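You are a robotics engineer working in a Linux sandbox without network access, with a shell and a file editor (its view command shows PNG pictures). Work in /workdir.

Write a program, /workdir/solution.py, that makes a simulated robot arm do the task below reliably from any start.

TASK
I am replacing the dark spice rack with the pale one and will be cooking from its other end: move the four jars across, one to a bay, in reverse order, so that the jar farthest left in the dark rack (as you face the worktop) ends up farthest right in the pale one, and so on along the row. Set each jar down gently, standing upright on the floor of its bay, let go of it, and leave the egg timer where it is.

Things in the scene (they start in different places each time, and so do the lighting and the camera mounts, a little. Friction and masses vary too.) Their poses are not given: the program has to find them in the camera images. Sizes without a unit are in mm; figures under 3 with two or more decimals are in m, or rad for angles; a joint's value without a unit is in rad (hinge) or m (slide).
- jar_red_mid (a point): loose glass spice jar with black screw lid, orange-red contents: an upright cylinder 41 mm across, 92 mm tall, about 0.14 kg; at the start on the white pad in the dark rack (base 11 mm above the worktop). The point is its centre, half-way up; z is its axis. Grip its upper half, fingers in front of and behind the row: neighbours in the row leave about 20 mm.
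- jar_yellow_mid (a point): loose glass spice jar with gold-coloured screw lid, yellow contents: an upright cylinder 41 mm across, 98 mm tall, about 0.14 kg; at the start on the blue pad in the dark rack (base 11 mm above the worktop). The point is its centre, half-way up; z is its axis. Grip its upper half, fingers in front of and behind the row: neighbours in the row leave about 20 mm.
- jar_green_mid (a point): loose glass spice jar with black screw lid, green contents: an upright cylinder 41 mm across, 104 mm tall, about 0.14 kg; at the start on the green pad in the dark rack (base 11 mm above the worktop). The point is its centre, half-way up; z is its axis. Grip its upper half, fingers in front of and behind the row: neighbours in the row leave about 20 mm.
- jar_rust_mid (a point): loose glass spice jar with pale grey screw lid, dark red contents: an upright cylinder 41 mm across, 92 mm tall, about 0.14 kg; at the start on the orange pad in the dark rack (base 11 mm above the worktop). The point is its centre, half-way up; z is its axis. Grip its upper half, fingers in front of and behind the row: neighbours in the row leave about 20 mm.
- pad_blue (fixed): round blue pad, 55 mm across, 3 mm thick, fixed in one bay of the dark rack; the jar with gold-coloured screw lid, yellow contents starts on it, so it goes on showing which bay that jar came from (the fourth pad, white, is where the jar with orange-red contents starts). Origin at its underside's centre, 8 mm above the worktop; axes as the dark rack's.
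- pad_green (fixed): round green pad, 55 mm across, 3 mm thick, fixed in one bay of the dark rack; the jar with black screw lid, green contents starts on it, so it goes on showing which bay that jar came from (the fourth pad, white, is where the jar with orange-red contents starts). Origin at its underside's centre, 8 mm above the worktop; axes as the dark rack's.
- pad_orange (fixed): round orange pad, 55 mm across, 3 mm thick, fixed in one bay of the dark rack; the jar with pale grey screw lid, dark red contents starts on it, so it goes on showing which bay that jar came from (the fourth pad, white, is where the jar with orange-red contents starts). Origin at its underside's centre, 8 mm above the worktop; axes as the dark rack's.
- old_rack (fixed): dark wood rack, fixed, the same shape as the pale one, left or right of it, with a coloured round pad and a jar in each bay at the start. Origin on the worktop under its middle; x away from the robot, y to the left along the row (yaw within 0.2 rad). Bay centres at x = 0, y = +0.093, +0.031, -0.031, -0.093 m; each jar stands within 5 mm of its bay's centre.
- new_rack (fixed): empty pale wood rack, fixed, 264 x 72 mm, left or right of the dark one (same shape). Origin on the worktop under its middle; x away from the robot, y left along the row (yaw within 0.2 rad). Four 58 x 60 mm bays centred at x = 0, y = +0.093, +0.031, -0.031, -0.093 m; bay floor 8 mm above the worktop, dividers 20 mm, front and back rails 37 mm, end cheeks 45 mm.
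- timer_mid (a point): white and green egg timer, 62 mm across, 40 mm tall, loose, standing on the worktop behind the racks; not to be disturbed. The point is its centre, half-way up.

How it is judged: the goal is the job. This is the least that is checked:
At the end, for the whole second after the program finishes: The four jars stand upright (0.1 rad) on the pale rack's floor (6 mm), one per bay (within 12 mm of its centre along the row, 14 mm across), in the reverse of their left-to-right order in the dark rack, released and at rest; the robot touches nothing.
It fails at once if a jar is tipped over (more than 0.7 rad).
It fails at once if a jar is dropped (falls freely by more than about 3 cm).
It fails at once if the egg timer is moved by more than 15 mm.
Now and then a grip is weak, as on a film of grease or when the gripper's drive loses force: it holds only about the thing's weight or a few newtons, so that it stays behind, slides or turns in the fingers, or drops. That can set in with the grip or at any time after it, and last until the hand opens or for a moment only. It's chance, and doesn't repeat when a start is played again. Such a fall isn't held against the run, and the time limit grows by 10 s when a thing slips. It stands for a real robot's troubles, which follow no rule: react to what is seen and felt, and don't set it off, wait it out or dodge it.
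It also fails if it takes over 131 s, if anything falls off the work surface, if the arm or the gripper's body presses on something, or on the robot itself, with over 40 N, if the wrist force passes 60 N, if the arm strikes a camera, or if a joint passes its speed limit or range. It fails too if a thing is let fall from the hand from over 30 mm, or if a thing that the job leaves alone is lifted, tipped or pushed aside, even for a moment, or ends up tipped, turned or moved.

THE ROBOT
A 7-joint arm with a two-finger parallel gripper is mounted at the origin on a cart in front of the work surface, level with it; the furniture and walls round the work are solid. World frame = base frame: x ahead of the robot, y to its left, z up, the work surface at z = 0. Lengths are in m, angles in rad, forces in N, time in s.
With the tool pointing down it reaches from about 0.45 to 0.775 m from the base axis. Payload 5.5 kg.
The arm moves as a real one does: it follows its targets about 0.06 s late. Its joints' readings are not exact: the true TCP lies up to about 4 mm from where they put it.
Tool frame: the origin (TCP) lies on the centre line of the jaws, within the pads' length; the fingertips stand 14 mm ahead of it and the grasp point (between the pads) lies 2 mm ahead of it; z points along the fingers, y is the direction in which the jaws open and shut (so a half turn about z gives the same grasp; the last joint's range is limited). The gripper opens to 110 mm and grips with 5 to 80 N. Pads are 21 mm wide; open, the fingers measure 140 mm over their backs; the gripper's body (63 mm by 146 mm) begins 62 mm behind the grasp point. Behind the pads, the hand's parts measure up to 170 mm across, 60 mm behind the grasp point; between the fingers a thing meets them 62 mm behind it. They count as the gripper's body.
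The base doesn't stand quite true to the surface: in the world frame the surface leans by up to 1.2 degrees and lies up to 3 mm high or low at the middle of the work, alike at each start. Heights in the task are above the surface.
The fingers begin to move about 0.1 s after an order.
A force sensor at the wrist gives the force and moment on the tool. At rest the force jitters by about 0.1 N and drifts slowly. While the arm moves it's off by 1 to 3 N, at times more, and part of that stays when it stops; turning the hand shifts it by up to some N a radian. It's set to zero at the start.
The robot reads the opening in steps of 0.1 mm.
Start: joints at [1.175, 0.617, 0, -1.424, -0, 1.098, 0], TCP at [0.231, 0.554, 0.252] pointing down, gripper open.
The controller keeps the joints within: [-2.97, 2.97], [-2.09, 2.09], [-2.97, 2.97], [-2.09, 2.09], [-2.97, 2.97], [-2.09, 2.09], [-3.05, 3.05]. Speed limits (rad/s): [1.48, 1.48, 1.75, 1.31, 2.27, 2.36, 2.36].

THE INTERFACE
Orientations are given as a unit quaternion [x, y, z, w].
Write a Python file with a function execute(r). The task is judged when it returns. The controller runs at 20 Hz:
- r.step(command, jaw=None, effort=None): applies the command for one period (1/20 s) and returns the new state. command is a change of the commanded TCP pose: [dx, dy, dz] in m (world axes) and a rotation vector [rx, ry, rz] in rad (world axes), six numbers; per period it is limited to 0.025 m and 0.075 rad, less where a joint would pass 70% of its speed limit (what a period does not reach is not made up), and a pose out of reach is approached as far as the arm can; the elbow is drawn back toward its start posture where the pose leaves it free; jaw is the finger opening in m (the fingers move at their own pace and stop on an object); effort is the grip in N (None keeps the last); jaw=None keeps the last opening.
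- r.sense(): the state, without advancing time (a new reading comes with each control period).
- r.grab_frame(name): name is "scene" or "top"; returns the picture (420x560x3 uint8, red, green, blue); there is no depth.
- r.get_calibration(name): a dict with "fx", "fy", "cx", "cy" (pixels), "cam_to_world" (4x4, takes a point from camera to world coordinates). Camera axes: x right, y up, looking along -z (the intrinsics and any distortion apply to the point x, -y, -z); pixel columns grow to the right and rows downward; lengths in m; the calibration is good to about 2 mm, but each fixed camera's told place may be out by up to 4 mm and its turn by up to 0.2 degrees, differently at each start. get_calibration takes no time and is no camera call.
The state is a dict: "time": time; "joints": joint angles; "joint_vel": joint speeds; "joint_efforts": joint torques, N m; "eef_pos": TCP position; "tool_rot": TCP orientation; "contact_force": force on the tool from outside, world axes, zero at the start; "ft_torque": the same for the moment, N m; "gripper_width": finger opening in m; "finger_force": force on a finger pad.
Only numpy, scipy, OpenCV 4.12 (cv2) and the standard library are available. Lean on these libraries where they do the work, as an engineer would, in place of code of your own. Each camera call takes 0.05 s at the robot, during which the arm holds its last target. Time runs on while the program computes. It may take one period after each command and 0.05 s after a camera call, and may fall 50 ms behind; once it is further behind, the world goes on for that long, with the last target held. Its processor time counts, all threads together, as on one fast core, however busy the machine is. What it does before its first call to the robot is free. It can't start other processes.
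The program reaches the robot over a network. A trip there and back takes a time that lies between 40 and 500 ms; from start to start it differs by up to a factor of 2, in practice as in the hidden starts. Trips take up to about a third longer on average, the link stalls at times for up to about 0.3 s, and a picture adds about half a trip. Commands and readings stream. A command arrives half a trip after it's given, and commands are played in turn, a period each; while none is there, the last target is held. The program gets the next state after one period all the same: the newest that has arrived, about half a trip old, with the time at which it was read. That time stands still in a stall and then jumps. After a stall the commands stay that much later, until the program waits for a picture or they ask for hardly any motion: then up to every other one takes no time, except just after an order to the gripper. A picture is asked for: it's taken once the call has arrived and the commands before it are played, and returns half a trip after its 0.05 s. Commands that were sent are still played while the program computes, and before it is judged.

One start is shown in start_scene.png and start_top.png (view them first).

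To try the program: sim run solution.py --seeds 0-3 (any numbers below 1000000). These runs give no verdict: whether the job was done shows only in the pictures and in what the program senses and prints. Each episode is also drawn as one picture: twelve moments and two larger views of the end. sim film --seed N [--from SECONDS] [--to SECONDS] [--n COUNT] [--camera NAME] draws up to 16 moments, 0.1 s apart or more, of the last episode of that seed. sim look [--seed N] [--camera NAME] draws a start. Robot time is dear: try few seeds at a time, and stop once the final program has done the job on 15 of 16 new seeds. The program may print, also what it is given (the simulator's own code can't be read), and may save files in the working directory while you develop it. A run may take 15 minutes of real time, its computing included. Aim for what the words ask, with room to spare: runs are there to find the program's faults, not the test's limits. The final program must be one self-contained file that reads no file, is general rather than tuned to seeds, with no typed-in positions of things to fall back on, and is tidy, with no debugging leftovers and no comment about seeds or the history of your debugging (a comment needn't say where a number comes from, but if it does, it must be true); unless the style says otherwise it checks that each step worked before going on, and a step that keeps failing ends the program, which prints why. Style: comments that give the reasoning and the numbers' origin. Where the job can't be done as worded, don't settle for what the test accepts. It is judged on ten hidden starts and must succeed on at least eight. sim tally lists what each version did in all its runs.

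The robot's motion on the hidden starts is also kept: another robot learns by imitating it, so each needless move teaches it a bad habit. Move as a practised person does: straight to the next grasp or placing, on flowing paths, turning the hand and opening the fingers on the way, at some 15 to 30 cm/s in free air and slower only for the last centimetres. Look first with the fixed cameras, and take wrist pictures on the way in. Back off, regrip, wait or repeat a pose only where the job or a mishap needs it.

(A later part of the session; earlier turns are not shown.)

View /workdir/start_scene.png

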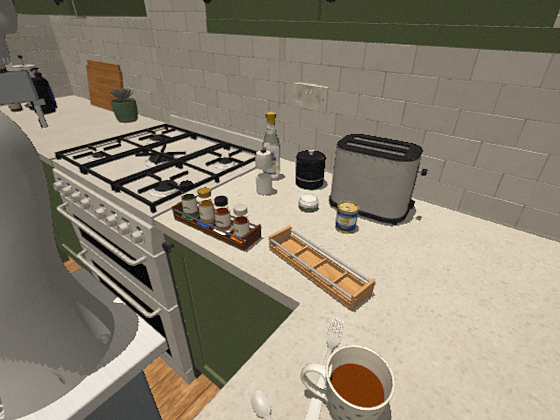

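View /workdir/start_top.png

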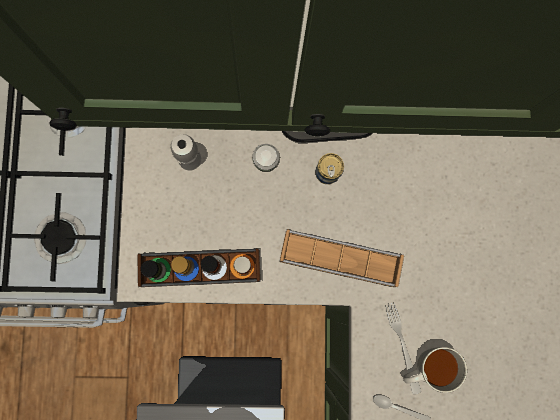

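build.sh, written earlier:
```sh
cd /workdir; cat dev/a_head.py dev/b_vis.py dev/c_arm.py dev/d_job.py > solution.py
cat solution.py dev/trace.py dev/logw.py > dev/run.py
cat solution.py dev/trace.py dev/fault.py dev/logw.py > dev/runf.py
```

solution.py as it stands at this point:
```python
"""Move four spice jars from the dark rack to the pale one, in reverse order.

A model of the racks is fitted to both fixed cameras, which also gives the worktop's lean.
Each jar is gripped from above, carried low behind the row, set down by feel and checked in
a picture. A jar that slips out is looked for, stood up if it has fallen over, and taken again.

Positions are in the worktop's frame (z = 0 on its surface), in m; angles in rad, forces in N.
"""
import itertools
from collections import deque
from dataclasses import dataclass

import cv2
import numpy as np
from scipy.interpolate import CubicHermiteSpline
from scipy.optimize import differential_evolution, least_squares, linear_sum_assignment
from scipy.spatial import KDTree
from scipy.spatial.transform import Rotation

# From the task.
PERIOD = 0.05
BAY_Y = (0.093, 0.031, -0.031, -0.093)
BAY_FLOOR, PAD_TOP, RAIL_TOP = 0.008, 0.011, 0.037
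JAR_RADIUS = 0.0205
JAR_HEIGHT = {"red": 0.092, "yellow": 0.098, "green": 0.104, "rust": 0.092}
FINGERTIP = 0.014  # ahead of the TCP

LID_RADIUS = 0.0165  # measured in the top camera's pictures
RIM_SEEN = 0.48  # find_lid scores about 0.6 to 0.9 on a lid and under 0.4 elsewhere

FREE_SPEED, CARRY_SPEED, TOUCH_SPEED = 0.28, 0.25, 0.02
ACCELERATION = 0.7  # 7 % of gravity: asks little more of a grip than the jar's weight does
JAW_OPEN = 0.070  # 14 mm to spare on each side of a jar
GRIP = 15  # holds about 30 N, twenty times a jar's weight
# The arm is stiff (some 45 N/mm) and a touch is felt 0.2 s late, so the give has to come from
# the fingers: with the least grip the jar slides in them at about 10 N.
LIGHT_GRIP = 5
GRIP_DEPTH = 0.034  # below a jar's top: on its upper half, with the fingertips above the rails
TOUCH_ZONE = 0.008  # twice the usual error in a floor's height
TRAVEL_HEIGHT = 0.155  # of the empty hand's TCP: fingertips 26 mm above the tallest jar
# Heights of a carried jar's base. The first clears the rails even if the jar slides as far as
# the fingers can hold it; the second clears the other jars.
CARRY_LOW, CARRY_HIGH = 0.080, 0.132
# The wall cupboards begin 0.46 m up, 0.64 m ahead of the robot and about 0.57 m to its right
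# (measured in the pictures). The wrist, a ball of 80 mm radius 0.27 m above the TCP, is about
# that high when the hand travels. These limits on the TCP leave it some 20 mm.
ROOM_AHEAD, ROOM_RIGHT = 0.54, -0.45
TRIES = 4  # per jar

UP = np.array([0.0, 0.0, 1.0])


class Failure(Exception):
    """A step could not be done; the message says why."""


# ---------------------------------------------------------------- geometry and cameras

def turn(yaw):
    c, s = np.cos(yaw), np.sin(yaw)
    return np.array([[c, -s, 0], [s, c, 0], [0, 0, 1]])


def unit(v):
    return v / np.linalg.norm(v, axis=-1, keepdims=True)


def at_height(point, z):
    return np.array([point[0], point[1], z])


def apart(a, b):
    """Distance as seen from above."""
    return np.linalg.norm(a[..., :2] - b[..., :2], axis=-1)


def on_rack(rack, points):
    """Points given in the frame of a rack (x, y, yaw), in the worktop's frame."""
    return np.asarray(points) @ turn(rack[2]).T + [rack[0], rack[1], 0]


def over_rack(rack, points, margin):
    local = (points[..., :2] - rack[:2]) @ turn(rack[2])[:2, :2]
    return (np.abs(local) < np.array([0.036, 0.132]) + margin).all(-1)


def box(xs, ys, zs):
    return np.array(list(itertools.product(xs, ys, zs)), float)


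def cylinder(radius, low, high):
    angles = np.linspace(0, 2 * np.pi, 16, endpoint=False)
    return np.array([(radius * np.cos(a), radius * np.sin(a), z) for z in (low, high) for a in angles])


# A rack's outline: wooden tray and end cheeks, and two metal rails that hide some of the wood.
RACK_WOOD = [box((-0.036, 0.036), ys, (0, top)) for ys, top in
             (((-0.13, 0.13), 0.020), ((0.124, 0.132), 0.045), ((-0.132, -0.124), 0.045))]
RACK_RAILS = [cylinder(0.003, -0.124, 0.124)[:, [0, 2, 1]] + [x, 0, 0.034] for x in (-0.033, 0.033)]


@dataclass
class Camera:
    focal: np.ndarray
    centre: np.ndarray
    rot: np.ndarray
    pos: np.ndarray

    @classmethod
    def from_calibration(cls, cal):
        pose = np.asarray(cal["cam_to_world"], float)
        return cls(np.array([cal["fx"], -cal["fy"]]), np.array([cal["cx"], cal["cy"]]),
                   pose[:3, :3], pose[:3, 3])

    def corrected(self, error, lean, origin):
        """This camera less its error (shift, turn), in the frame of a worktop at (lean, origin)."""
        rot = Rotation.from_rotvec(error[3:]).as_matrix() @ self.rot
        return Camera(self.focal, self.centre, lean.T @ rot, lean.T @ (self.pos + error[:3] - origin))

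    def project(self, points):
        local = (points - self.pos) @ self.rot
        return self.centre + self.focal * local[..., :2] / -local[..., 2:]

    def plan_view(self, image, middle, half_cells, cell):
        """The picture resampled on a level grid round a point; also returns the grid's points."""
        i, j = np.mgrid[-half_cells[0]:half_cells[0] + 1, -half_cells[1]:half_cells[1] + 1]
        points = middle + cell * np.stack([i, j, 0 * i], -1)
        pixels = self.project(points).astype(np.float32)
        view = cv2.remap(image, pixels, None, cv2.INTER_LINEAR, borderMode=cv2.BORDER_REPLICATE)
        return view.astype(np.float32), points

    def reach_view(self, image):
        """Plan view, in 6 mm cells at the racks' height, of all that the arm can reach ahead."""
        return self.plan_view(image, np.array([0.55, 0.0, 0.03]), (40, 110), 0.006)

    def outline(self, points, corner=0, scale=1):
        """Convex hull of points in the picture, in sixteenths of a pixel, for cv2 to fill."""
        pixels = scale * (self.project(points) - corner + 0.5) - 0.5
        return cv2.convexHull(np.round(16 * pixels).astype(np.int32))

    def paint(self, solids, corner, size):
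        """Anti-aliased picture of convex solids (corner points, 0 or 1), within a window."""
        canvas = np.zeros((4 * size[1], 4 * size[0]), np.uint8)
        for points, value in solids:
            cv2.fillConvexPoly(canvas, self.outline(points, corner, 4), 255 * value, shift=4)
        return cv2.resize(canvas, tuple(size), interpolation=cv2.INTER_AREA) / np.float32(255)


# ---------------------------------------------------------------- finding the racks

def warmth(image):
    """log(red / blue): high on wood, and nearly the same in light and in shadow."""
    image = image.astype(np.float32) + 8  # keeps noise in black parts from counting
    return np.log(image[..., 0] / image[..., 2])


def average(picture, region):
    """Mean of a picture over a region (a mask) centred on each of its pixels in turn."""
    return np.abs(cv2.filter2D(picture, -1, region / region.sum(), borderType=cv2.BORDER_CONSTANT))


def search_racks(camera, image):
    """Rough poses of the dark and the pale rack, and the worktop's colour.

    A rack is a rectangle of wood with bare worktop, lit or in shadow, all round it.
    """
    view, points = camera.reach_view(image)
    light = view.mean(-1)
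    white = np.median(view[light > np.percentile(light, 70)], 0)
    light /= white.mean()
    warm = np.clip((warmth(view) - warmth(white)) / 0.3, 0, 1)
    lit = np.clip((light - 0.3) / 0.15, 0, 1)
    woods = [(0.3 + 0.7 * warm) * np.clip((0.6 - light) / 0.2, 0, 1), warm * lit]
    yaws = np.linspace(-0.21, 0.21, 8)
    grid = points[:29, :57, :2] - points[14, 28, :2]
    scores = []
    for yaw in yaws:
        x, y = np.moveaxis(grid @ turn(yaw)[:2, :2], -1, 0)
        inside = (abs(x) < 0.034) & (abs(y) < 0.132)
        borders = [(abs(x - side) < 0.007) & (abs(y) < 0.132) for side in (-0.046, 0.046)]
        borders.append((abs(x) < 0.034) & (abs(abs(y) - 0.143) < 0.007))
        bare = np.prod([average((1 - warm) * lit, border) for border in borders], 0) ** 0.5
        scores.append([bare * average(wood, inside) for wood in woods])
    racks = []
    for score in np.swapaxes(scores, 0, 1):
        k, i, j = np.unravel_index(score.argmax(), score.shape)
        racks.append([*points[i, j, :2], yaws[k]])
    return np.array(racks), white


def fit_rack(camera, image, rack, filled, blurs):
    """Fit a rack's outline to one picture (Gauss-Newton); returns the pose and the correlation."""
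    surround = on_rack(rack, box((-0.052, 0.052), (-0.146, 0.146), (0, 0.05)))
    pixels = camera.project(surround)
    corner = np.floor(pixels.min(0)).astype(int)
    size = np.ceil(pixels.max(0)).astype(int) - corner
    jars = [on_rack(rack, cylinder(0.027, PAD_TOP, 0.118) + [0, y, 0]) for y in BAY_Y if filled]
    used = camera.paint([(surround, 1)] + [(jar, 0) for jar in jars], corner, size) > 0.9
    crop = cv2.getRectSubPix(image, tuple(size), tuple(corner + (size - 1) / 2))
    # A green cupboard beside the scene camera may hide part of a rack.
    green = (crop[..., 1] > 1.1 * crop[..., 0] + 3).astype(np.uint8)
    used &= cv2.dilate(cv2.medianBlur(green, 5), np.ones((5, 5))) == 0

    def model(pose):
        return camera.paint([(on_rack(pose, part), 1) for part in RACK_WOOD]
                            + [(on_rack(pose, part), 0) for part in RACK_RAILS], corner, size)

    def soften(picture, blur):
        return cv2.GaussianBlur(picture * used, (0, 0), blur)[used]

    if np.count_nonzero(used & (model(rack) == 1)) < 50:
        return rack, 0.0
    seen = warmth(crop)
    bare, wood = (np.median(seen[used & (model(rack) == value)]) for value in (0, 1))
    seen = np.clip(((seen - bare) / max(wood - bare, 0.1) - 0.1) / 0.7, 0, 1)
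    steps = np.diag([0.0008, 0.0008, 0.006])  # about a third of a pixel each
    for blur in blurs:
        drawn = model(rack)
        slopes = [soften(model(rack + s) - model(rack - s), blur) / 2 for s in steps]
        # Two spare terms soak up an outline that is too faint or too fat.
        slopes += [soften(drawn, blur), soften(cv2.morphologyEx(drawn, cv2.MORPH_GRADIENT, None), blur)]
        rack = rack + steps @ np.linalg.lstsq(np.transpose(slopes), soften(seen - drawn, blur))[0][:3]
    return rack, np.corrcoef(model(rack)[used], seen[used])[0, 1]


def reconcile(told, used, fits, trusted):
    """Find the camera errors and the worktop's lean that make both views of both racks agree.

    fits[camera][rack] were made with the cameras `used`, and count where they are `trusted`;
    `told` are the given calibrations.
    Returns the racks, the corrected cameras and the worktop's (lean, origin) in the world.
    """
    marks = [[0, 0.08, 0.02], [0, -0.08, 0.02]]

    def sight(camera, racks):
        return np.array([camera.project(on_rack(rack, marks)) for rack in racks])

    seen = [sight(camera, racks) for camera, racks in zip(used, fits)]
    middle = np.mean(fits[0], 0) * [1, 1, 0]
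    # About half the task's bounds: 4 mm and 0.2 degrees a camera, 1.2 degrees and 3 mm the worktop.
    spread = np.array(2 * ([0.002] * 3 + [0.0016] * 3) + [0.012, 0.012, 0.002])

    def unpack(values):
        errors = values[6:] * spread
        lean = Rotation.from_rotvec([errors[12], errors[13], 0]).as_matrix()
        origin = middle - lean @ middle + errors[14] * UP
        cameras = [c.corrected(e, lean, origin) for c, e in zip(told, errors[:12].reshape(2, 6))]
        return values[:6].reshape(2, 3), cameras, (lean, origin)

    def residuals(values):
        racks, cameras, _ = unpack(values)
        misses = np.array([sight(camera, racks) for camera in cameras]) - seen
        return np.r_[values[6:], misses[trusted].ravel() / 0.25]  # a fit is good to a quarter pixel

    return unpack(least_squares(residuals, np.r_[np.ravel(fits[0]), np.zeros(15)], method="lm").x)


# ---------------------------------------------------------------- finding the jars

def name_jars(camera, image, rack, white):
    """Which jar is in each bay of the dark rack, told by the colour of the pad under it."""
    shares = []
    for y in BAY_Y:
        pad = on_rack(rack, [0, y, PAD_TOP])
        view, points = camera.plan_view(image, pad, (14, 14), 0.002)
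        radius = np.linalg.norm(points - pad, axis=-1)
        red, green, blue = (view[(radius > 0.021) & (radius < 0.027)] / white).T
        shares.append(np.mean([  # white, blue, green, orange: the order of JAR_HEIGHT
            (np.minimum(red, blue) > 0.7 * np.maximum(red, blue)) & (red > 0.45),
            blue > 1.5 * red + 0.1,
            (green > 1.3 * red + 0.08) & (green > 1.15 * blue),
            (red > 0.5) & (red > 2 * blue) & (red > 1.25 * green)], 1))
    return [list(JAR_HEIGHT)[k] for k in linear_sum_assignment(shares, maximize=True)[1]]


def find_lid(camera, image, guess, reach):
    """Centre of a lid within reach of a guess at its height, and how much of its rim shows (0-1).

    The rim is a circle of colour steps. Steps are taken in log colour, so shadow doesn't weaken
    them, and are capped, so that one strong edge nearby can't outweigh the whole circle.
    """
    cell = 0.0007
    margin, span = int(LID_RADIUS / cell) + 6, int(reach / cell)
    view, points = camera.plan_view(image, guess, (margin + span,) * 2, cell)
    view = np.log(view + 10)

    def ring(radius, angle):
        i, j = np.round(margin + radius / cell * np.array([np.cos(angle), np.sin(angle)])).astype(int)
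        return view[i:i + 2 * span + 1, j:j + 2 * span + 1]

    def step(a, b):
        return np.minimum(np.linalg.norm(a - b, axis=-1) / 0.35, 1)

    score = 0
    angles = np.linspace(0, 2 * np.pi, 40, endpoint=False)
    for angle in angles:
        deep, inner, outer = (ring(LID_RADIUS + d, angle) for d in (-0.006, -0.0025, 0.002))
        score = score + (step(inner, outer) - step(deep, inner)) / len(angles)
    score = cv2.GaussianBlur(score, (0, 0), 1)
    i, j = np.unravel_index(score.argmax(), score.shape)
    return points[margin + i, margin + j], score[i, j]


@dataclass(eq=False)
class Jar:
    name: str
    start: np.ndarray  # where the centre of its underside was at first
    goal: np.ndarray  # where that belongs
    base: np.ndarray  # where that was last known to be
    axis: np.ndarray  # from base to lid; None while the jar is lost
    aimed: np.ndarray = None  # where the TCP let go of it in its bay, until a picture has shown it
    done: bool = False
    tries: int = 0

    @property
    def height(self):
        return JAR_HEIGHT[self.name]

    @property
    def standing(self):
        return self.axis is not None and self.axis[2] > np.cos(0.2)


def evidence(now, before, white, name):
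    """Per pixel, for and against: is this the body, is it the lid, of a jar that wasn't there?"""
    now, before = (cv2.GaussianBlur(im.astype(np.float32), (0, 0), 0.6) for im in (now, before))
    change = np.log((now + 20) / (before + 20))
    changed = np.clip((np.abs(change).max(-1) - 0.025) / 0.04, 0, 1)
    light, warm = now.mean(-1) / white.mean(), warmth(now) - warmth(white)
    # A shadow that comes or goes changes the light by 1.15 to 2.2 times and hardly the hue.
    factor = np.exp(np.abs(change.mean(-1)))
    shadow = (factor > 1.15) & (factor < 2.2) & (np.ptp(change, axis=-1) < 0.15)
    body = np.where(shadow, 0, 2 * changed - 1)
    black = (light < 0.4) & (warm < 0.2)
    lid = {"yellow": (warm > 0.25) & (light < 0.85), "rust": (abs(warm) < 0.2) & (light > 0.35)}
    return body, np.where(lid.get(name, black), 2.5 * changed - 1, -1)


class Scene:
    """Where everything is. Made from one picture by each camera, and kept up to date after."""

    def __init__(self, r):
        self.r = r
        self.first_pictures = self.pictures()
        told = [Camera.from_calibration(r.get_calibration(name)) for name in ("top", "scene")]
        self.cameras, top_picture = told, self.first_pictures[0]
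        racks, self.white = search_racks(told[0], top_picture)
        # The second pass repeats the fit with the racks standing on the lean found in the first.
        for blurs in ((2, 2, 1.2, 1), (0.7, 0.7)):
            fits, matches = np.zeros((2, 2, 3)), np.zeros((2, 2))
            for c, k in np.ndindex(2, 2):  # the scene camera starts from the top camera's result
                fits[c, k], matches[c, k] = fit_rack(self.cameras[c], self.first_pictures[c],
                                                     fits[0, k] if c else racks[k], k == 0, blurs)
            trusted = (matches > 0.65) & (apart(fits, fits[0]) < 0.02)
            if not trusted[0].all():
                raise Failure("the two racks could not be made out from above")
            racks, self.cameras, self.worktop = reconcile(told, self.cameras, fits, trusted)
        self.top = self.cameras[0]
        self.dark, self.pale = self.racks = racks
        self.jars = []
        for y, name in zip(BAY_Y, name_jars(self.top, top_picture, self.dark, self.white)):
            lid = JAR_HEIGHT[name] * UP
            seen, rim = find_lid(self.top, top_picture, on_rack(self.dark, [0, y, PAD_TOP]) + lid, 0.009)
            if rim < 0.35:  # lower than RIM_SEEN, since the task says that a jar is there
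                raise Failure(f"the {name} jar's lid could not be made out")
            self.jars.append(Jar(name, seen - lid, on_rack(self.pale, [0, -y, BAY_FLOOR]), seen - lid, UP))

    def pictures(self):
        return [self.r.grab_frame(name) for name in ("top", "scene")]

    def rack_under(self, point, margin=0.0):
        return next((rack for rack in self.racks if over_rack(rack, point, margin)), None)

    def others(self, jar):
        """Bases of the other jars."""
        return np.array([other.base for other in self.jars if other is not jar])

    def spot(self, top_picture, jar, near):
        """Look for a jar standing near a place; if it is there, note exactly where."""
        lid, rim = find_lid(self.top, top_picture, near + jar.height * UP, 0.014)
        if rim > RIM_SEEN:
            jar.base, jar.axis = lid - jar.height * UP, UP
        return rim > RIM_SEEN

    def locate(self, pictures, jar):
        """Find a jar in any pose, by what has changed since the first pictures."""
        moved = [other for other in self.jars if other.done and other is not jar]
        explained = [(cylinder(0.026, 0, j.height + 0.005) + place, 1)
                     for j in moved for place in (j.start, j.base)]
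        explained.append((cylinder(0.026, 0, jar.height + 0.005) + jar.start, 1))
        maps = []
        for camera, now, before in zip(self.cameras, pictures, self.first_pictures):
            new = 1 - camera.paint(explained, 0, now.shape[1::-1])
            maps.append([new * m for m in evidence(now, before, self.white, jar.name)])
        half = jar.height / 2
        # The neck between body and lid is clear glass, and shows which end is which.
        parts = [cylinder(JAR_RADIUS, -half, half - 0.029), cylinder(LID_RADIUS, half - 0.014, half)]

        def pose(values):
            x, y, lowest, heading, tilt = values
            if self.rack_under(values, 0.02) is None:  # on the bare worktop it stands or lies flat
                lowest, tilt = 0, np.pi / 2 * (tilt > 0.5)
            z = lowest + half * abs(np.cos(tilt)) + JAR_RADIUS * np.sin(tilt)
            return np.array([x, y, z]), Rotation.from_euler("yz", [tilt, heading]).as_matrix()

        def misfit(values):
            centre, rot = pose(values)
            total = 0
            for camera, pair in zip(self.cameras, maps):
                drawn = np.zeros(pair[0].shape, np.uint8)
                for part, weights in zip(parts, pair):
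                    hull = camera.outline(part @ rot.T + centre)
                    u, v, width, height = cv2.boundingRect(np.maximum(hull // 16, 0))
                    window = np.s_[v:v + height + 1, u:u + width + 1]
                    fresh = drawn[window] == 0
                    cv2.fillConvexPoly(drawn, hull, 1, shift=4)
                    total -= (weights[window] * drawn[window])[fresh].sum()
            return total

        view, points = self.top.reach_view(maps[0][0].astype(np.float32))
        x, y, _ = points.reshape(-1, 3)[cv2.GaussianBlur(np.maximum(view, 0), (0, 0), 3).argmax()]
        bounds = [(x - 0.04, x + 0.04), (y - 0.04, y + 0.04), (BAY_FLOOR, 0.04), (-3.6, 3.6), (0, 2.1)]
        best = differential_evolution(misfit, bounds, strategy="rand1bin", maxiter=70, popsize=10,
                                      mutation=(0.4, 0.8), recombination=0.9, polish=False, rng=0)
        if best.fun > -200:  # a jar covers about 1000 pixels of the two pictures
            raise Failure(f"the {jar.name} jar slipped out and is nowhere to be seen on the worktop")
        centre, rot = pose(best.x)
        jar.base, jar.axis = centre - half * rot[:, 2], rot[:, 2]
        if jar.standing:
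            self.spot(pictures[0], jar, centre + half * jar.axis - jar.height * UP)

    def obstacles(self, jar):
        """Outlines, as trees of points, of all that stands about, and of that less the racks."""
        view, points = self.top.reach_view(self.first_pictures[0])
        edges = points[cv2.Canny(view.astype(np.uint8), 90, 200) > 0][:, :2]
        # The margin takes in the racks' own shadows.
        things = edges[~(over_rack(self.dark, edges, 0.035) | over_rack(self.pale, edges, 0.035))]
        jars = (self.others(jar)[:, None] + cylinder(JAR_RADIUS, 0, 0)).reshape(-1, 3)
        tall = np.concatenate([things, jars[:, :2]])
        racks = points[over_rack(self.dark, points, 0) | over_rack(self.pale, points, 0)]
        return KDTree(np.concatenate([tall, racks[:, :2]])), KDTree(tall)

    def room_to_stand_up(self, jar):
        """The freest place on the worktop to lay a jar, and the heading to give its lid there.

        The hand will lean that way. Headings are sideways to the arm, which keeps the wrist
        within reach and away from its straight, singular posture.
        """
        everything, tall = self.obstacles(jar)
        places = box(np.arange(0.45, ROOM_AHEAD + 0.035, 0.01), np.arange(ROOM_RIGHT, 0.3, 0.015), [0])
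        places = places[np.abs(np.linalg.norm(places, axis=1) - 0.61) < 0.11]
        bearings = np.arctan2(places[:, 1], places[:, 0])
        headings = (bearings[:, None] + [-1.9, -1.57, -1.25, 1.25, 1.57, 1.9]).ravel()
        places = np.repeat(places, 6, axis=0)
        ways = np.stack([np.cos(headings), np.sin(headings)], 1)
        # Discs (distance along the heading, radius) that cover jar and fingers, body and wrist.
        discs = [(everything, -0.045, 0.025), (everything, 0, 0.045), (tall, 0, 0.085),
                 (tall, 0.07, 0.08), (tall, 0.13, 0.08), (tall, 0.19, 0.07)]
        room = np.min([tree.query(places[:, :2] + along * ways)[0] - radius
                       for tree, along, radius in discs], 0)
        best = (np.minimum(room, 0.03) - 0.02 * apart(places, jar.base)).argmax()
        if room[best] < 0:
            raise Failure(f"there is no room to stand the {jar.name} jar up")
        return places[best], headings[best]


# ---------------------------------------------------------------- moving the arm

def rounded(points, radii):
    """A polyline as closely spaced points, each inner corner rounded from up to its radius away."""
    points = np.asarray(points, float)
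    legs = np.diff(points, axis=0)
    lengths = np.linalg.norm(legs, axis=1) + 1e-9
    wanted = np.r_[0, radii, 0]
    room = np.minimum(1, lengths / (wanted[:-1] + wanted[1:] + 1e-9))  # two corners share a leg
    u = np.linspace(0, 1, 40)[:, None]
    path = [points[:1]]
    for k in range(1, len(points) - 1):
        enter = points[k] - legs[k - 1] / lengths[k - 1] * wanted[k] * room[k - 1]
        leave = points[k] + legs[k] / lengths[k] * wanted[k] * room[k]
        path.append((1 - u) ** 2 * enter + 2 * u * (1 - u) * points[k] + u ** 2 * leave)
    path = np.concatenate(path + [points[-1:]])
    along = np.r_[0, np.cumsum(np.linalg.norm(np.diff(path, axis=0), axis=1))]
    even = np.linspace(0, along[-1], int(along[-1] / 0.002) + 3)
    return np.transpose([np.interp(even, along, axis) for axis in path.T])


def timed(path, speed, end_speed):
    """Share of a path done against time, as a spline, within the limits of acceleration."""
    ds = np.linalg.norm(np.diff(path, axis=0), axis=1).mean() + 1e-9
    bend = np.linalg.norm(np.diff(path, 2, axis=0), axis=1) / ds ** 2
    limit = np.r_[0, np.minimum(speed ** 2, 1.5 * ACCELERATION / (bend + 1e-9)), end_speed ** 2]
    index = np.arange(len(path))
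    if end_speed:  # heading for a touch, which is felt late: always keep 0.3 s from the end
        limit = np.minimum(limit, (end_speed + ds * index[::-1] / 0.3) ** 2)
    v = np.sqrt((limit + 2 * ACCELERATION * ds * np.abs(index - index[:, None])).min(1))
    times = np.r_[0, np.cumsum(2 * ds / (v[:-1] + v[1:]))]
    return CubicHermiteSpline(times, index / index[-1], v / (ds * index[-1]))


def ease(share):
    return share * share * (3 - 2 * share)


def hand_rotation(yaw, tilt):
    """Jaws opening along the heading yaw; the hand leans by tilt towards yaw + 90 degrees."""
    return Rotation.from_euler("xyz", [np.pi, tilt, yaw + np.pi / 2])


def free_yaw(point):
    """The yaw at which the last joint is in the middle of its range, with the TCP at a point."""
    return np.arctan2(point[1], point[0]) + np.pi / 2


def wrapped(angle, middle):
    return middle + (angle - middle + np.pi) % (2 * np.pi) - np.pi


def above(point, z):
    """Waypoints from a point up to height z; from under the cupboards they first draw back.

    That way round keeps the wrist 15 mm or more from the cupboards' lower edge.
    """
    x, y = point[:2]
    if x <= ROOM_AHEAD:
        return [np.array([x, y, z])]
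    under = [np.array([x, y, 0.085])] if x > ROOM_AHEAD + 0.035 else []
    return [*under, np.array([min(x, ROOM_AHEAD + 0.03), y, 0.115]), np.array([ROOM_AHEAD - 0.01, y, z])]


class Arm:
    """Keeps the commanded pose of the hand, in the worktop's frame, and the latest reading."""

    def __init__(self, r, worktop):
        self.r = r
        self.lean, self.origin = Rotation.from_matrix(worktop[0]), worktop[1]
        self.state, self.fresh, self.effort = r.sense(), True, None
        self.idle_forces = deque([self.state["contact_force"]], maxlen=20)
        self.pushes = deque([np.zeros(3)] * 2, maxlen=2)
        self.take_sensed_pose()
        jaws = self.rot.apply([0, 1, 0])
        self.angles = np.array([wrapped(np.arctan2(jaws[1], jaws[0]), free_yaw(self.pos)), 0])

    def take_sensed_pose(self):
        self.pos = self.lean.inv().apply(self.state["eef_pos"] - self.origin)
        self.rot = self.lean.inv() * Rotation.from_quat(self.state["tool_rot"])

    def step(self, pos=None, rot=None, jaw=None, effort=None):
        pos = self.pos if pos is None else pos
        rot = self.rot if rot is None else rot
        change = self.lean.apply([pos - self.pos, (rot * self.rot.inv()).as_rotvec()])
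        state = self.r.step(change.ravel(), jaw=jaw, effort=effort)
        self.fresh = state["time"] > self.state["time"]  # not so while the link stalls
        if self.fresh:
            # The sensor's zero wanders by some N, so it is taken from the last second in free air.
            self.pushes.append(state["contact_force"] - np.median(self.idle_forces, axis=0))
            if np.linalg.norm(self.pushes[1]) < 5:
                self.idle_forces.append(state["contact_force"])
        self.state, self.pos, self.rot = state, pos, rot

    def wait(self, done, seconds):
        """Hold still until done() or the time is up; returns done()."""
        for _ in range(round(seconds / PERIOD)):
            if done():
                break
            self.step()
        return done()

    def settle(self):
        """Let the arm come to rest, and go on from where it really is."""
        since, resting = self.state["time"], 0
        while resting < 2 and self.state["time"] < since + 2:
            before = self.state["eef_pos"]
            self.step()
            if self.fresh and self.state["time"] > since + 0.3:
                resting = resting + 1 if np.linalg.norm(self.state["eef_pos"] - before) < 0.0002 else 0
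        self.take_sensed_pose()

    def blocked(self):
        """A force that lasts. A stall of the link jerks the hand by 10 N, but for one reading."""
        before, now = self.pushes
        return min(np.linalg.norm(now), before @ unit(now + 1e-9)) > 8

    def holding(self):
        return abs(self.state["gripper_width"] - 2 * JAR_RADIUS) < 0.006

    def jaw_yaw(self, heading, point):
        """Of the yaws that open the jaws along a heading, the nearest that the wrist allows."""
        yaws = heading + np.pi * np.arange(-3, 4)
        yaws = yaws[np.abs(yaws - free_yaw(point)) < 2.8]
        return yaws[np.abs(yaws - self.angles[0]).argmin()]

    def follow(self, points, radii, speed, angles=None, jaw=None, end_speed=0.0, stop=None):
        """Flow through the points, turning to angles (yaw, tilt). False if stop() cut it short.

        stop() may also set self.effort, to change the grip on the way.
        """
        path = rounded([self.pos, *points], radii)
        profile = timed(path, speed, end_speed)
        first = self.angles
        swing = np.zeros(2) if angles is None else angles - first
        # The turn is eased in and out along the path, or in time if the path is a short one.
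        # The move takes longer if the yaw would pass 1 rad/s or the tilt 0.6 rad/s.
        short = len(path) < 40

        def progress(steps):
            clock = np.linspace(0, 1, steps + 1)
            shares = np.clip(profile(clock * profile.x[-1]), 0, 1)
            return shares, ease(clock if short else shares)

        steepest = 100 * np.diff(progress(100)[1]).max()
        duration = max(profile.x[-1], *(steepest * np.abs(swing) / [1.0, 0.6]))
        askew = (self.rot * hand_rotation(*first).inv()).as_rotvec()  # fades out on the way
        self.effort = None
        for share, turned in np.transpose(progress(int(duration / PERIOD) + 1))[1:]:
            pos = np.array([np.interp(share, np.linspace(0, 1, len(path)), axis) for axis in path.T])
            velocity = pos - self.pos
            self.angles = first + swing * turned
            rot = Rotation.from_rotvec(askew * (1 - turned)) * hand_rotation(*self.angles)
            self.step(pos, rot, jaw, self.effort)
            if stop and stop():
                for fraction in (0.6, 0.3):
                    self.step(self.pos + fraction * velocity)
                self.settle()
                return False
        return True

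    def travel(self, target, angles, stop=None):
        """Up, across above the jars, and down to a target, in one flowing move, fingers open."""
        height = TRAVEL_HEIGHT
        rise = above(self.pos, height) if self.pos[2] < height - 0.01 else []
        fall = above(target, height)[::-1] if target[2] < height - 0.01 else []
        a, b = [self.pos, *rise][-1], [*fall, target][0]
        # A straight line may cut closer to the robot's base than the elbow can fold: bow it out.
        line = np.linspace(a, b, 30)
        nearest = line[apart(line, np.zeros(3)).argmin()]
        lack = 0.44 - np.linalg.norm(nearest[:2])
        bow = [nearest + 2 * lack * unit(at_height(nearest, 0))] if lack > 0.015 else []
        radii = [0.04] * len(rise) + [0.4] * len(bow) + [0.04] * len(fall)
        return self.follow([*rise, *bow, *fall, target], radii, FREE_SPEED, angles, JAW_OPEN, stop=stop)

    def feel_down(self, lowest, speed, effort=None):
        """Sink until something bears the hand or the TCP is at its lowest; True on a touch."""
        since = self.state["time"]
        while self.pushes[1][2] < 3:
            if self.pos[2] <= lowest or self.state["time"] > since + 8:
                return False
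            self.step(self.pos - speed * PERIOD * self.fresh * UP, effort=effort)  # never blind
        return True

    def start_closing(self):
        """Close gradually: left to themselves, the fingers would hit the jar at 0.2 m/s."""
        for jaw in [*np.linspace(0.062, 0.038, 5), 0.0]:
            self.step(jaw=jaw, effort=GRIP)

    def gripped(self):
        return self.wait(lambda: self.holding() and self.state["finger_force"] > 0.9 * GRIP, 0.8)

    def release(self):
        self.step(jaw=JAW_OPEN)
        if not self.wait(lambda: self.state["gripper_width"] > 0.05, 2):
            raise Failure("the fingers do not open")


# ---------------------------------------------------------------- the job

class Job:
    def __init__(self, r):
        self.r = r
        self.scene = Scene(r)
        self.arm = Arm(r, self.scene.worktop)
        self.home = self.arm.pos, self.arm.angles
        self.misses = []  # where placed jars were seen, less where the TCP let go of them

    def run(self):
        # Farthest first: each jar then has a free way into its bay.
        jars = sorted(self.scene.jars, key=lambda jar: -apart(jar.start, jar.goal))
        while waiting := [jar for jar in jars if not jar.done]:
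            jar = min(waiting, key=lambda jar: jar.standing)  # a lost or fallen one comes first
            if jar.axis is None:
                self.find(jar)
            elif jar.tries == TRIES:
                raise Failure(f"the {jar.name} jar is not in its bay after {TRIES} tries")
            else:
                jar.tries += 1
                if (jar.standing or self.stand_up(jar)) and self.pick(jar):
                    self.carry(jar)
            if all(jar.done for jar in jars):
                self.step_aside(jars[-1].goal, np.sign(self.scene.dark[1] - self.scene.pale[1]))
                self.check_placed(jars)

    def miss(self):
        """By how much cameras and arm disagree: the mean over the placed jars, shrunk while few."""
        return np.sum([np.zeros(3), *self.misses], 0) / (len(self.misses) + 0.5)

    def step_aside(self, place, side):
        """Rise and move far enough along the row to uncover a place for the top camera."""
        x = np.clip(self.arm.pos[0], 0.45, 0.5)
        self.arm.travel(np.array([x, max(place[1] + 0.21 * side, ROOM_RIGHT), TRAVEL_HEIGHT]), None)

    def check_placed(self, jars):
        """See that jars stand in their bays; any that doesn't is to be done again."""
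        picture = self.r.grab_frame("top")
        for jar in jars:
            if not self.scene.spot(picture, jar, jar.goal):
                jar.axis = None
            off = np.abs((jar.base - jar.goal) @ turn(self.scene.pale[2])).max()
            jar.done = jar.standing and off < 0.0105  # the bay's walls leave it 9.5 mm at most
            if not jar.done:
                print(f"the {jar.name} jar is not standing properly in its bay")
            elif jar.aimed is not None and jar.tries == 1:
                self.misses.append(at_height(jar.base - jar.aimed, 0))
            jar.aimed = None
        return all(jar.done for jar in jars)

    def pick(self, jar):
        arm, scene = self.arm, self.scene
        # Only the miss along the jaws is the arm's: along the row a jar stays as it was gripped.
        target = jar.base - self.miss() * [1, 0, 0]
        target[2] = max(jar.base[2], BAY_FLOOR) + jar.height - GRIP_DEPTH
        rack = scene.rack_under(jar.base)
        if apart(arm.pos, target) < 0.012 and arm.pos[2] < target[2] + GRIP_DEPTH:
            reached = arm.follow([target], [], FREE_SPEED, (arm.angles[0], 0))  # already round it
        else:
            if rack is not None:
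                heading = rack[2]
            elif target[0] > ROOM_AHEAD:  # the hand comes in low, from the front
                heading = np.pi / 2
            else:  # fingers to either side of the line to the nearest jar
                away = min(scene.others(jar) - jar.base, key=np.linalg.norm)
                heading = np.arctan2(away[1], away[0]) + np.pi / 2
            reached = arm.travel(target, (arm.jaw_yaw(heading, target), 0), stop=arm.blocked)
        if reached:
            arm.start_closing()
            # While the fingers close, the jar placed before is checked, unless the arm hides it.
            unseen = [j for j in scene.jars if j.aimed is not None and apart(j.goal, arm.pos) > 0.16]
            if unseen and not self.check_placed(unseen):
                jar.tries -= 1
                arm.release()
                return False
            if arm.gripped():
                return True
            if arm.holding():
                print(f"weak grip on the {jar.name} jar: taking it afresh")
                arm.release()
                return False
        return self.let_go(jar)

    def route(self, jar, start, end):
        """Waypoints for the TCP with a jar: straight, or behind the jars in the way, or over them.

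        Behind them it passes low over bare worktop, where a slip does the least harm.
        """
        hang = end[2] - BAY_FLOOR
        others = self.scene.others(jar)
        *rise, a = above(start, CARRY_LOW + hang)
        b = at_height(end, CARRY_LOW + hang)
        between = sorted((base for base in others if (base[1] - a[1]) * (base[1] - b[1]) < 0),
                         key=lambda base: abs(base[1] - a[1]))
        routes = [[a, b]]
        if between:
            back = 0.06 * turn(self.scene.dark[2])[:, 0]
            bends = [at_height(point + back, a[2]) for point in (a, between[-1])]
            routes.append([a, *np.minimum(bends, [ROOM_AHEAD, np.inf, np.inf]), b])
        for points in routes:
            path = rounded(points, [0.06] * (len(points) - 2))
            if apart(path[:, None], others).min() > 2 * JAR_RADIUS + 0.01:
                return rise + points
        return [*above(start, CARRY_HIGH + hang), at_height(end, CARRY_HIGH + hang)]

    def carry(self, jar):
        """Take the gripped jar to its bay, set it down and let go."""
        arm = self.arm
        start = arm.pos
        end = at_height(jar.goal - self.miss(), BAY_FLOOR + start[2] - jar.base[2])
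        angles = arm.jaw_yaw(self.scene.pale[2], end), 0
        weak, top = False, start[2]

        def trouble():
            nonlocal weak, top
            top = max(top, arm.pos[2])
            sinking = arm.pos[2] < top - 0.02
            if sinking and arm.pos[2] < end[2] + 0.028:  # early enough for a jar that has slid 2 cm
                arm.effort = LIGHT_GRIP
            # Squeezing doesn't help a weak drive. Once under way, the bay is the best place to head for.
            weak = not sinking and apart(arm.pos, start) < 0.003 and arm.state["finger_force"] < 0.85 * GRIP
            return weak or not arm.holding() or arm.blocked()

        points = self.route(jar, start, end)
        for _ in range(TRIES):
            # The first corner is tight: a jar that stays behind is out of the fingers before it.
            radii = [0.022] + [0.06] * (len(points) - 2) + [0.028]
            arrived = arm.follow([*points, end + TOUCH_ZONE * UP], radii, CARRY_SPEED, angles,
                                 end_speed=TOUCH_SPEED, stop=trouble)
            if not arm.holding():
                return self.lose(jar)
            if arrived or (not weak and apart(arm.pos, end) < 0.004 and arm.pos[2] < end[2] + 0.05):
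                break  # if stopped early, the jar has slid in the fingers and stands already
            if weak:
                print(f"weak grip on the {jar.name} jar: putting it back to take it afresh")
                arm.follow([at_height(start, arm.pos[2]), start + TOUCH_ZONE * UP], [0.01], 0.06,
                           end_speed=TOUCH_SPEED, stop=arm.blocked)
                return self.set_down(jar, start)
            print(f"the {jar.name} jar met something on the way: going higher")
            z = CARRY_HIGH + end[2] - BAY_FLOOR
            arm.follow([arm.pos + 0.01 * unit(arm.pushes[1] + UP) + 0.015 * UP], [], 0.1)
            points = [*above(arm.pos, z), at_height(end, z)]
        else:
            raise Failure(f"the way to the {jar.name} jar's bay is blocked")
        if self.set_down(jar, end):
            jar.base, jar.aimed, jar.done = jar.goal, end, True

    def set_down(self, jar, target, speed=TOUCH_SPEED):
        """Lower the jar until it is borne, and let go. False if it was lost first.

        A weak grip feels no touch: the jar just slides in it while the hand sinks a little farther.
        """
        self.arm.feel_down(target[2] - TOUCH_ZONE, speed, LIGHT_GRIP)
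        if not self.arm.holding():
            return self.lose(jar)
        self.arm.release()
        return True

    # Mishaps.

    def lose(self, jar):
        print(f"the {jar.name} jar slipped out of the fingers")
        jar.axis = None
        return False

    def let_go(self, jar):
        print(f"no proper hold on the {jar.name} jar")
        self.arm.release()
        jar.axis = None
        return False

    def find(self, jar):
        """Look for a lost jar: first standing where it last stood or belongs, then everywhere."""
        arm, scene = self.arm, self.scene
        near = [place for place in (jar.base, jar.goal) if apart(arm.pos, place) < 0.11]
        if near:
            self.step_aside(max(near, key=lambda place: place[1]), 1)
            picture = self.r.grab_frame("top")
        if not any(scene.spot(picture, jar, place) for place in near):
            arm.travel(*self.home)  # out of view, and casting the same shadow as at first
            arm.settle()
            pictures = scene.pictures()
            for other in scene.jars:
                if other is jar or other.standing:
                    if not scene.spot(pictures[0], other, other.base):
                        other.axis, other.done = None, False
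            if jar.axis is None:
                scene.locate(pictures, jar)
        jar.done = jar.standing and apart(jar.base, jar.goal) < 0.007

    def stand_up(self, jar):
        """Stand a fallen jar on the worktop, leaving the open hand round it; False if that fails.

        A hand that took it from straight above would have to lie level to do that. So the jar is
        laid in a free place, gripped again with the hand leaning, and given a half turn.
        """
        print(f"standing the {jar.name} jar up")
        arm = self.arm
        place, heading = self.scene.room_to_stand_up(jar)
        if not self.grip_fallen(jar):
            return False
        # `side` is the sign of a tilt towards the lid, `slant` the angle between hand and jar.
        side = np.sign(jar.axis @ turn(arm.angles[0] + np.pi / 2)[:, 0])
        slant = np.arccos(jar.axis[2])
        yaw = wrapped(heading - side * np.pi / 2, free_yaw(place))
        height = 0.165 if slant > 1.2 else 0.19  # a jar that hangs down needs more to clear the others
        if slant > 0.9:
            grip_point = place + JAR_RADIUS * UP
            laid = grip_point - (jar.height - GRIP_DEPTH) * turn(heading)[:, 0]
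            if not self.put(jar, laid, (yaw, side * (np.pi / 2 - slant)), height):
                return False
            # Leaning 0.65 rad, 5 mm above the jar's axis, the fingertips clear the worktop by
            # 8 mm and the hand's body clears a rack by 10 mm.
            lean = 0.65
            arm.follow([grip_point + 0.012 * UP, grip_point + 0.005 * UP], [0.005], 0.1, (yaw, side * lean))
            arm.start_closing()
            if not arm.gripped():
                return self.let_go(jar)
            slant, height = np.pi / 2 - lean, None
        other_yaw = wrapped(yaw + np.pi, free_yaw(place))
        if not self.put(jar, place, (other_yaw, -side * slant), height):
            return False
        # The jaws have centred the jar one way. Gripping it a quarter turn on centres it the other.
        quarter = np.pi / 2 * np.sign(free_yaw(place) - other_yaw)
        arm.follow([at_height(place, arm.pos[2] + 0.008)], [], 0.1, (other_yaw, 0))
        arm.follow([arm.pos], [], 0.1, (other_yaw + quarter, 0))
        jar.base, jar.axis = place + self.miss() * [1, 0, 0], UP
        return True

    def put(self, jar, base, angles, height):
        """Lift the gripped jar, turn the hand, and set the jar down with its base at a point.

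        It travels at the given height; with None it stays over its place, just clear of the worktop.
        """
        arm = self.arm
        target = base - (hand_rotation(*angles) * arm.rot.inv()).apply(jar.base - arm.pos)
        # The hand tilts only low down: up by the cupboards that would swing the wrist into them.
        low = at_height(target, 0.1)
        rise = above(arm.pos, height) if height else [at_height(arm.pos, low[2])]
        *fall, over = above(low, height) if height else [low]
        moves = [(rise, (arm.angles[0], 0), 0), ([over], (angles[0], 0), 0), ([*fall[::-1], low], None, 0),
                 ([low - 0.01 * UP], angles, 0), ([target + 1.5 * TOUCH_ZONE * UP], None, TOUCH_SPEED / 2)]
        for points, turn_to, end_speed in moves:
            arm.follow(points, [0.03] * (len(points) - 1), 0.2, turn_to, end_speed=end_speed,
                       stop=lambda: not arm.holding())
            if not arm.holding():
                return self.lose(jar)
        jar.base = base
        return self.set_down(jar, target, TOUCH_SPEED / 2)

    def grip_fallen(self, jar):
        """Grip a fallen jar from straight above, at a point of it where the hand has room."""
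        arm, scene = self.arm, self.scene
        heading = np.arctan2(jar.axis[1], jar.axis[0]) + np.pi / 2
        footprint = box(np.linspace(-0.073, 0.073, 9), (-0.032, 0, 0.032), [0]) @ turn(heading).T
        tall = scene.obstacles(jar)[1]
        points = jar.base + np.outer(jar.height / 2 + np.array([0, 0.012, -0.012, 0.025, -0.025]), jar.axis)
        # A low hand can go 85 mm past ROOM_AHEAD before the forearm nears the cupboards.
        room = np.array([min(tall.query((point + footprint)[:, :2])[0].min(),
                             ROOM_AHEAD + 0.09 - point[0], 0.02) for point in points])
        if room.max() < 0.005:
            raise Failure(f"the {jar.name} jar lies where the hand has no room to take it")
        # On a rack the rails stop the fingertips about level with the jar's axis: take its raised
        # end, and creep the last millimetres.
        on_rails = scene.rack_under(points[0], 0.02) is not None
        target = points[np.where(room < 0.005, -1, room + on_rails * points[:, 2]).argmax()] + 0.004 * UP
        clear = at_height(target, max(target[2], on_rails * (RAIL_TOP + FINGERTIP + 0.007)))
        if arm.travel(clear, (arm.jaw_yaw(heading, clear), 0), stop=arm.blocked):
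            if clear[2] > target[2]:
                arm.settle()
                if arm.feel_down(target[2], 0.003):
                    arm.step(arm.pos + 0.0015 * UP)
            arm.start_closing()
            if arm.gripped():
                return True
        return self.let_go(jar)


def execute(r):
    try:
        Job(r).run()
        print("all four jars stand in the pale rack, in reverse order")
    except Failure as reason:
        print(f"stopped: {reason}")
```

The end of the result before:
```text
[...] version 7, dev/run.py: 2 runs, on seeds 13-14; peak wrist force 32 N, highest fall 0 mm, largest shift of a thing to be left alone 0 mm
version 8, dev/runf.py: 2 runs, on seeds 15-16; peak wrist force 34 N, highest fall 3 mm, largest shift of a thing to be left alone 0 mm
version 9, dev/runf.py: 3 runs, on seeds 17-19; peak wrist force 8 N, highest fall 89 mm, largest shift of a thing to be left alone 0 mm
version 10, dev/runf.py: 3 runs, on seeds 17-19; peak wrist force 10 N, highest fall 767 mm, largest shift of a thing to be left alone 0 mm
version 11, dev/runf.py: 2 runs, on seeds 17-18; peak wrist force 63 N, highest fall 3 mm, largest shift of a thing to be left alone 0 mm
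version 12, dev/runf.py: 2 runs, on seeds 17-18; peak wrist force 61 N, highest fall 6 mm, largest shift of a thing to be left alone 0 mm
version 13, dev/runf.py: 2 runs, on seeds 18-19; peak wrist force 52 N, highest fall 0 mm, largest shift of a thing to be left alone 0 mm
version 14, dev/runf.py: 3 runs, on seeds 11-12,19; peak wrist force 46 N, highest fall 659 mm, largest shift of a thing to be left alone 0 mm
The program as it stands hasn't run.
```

```bash
cd /workdir && python3 - <<'EOF'
import re
p='dev/d_job.py'; s=open(p).read()
old=s[s.index("        footprint = box(np.linspace(-0.073"):s.index("        if room.max() < 0.005:")]
new='''        points = jar.base + np.outer(jar.height / 2 + np.array([0, 0.012, -0.012, 0.025, -0.025]), jar.axis)
        # The hand's body, 170 by 63 mm, comes down lower than the lids of standing jars.
        tall = scene.obstacles(jar)[1].data
        gaps = np.abs((tall - points[:, None, :2]) @ turn(heading)[:2, :2]) - [0.085, 0.032]
        # A hand this low can go 90 mm past ROOM_AHEAD before the arm nears the cupboards.
        room = np.minimum(gaps.max(-1).min(-1), ROOM_AHEAD + 0.09 - points[:, 0]).clip(max=0.02)
'''
s=s.replace(old,new)
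s=s.replace('''    def set_down(self, jar, target, speed=TOUCH_SPEED):''','''    def set_down(self, jar, target, speed=TOUCH_SPEED, depth=TOUCH_ZONE):''')
s=s.replace("self.arm.feel_down(target[2] - TOUCH_ZONE, speed, LIGHT_GRIP)","self.arm.feel_down(target[2] - depth, speed, LIGHT_GRIP)")
s=s.replace('''        return self.set_down(jar, target, TOUCH_SPEED / 2)''','''        # How a fallen jar sits in the fingers is less well known: feel as deep as the fingertips allow.
        return self.set_down(jar, target, TOUCH_SPEED / 2, min(2 * TOUCH_ZONE, target[2] - FINGERTIP - 0.002))''')
open(p,'w').write(s)
EOF
sh dev/build.sh; awk 'length>110{print FILENAME": "FNR": "length}' solution.py; python3 -m pyflakes solution.py 2>&1 | head; cat dev/trace.py dev/logw.py | head -120
```

```bash
cd /workdir && sim run dev/run.py --seeds 20-23 2>&1 | tail -120
```

```text

# ---- dev tracing
np.set_printoptions(precision=1,suppress=True)
def _wrap(cls,name,fn):
    o=getattr(cls,name)
    def w(self,*a,**k):
        out=o(self,*a,**k); fn(self,out,*a); return out
    setattr(cls,name,w)
_T=lambda s:"%.1fs"%s.r.sense()["time"]
_wrap(Job,"set_down",lambda s,o,j,t,*a:print("  ",_T(s),"set",j.name,o,"dz %.1f"%((s.arm.pos-t)[2]*1000),"maxF %.1f"%max(x[3]["contact_force"][2] for x in s.r.rows[-20:])))
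_wrap(Job,"check_placed",lambda s,o,js:print("  ",_T(s),"seen",[(j.name,((j.base-j.goal)@turn(s.scene.pale[2]))[:2]*1000) for j in js]))
_wrap(Job,"find",lambda s,o,j:print("  ",_T(s),"found",j.name,j.base*1000,j.axis*100,j.done))
_wrap(Scene,"room_to_stand_up",lambda s,o,j:print("  ",_T(s),"spot",o[0]*1000,round(o[1],2)))

# ---- dev wrapper
import pickle as _pk, os as _os, time as _t, hashlib as _h
class _Log:
    def __init__(s, r): s.r=r; s.rows=[]; s.frames=[]; s.cal={n:r.get_calibration(n) for n in ("top","scene")}
    def step(s,c,jaw=None,effort=None):
        st=s.r.step(c,jaw=jaw,effort=effort); s.rows.append((np.array(c),jaw,effort,st)); return st
    def sense(s): return s.r.sense()
    def get_calibration(s,n): return s.r.get_calibration(n)
    def grab_frame(s,n):
        f=s.r.grab_frame(n); s.frames.append((n,len(s.rows),s.r.sense(),f)); return f
_execute=execute
def execute(r):
    L=_Log(r)
    try: _execute(L)
    finally:
        tag=_h.md5(L.cal["top"]["cam_to_world"].tobytes()).hexdigest()[:5]
        print("log",tag)
        _pk.dump(dict(rows=L.rows,frames=L.frames,cal=L.cal),open("/workdir/data/run_%s.pkl"%tag,"wb"))
```

```text
seed 20: ran (36.22 s, 0.28 s of it while the program computed)
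  peaks (forces smoothed over 0.04 s; joint_speed as a share of its limit): {'wrist_N': 10.31, 'joint_speed': 0.4}
  printed:
    weak grip on the rust jar: putting it back to take it afresh
       7.4s set rust True dz 2.0 maxF 10.7
       12.9s set rust True dz -1.0 maxF 10.1
       16.3s seen [('rust', array([0.4, 2.1]))]
       20.4s set yellow True dz -2.0 maxF 10.7
       23.3s seen [('yellow', array([1.1, 1.9]))]
       27.3s set red True dz -6.0 maxF 10.8
       29.9s seen [('red', array([-0.3, -1.4]))]
       33.0s set green True dz -5.0 maxF 10.4
       34.9s seen [('rust', array([0.3, 1.4])), ('yellow', array([0.4, 2.1])), ('red', array([ 0.4, -1.5])), ('green', array([ 0.7, -0.1]))]
    all four jars stand in the pale rack, in reverse order
    log c23f1
seed 21: ran (30.31 s, 0.34 s of it while the program computed)
  peaks (forces smoothed over 0.04 s; joint_speed as a share of its limit): {'wrist_N': 9.8, 'joint_speed': 0.43}
  printed:
       8.5s set red True dz -4.0 maxF 9.8
       11.8s seen [('red', array([ 5.9, -1.2]))]
       16.1s set green True dz -8.0 maxF 1.4
       18.8s seen [('green', array([ 1.1, -2.7]))]
       22.3s set yellow True dz -3.0 maxF 9.9
       24.6s seen [('yellow', array([2.1, 0.3]))]
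       27.2s set rust True dz -3.0 maxF 9.9
       28.9s seen [('red', array([ 5.9, -1.2])), ('green', array([ 1., -2.])), ('yellow', array([2.1, 0.3])), ('rust', array([1.1, 2.3]))]
    all four jars stand in the pale rack, in reverse order
    log b483a
seed 22: ran (31.56 s, 0.32 s of it while the program computed)
  peaks (forces smoothed over 0.04 s; joint_speed as a share of its limit): {'wrist_N': 10.19, 'joint_speed': 0.4}
  printed:
       9.9s set green True dz -3.0 maxF 10.9
       13.2s seen [('green', array([1.6, 1.2]))]
       17.2s set red True dz -2.0 maxF 10.4
       20.0s seen [('red', array([ 0.7, -0.1]))]
       23.5s set yellow True dz -1.0 maxF 10.8
       25.8s seen [('yellow', array([1.5, 0.5]))]
       28.4s set rust True dz -2.0 maxF 10.5
       30.2s seen [('green', array([1.7, 1.9])), ('red', array([ 0.7, -0.1])), ('yellow', array([1.5, 0.5])), ('rust', array([ 0.7, -0.1]))]
    all four jars stand in the pale rack, in reverse order
    log 9513e
seed 23: ran (32.32 s, 0.27 s of it while the program computed)
  peaks (forces smoothed over 0.04 s; joint_speed as a share of its limit): {'wrist_N': 9.96, 'joint_speed': 0.45}
  printed:
       8.3s set rust True dz -5.0 maxF 10.1
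       11.5s seen [('rust', array([ 1.6, -1.2]))]
       15.8s set green True dz -7.0 maxF 10.6
       18.7s seen [('green', array([-0.1,  0.7]))]
    weak grip on the red jar: putting it back to take it afresh
       20.1s set red True dz 5.0 maxF 9.9
       24.3s set red True dz -4.0 maxF 10.2
       26.6s seen [('red', array([1.4, 0.2]))]
       29.3s set yellow True dz 0.0 maxF 10.0
       31.0s seen [('rust', array([ 1.6, -1.2])), ('green', array([-0.1,  0.7])), ('red', array([-0.1,  0.7])), ('yellow', array([0.7, 0.1]))]
    all four jars stand in the pale rack, in reverse order
    log 3fc9e
seed 20 drawn, picture: /workdir/pics/film_55_20.png
seed 21 drawn, picture: /workdir/pics/film_55_21.png
seed 22 drawn, picture: /workdir/pics/film_55_22.png
seed 23 drawn, picture: /workdir/pics/film_55_23.png
4 run
```

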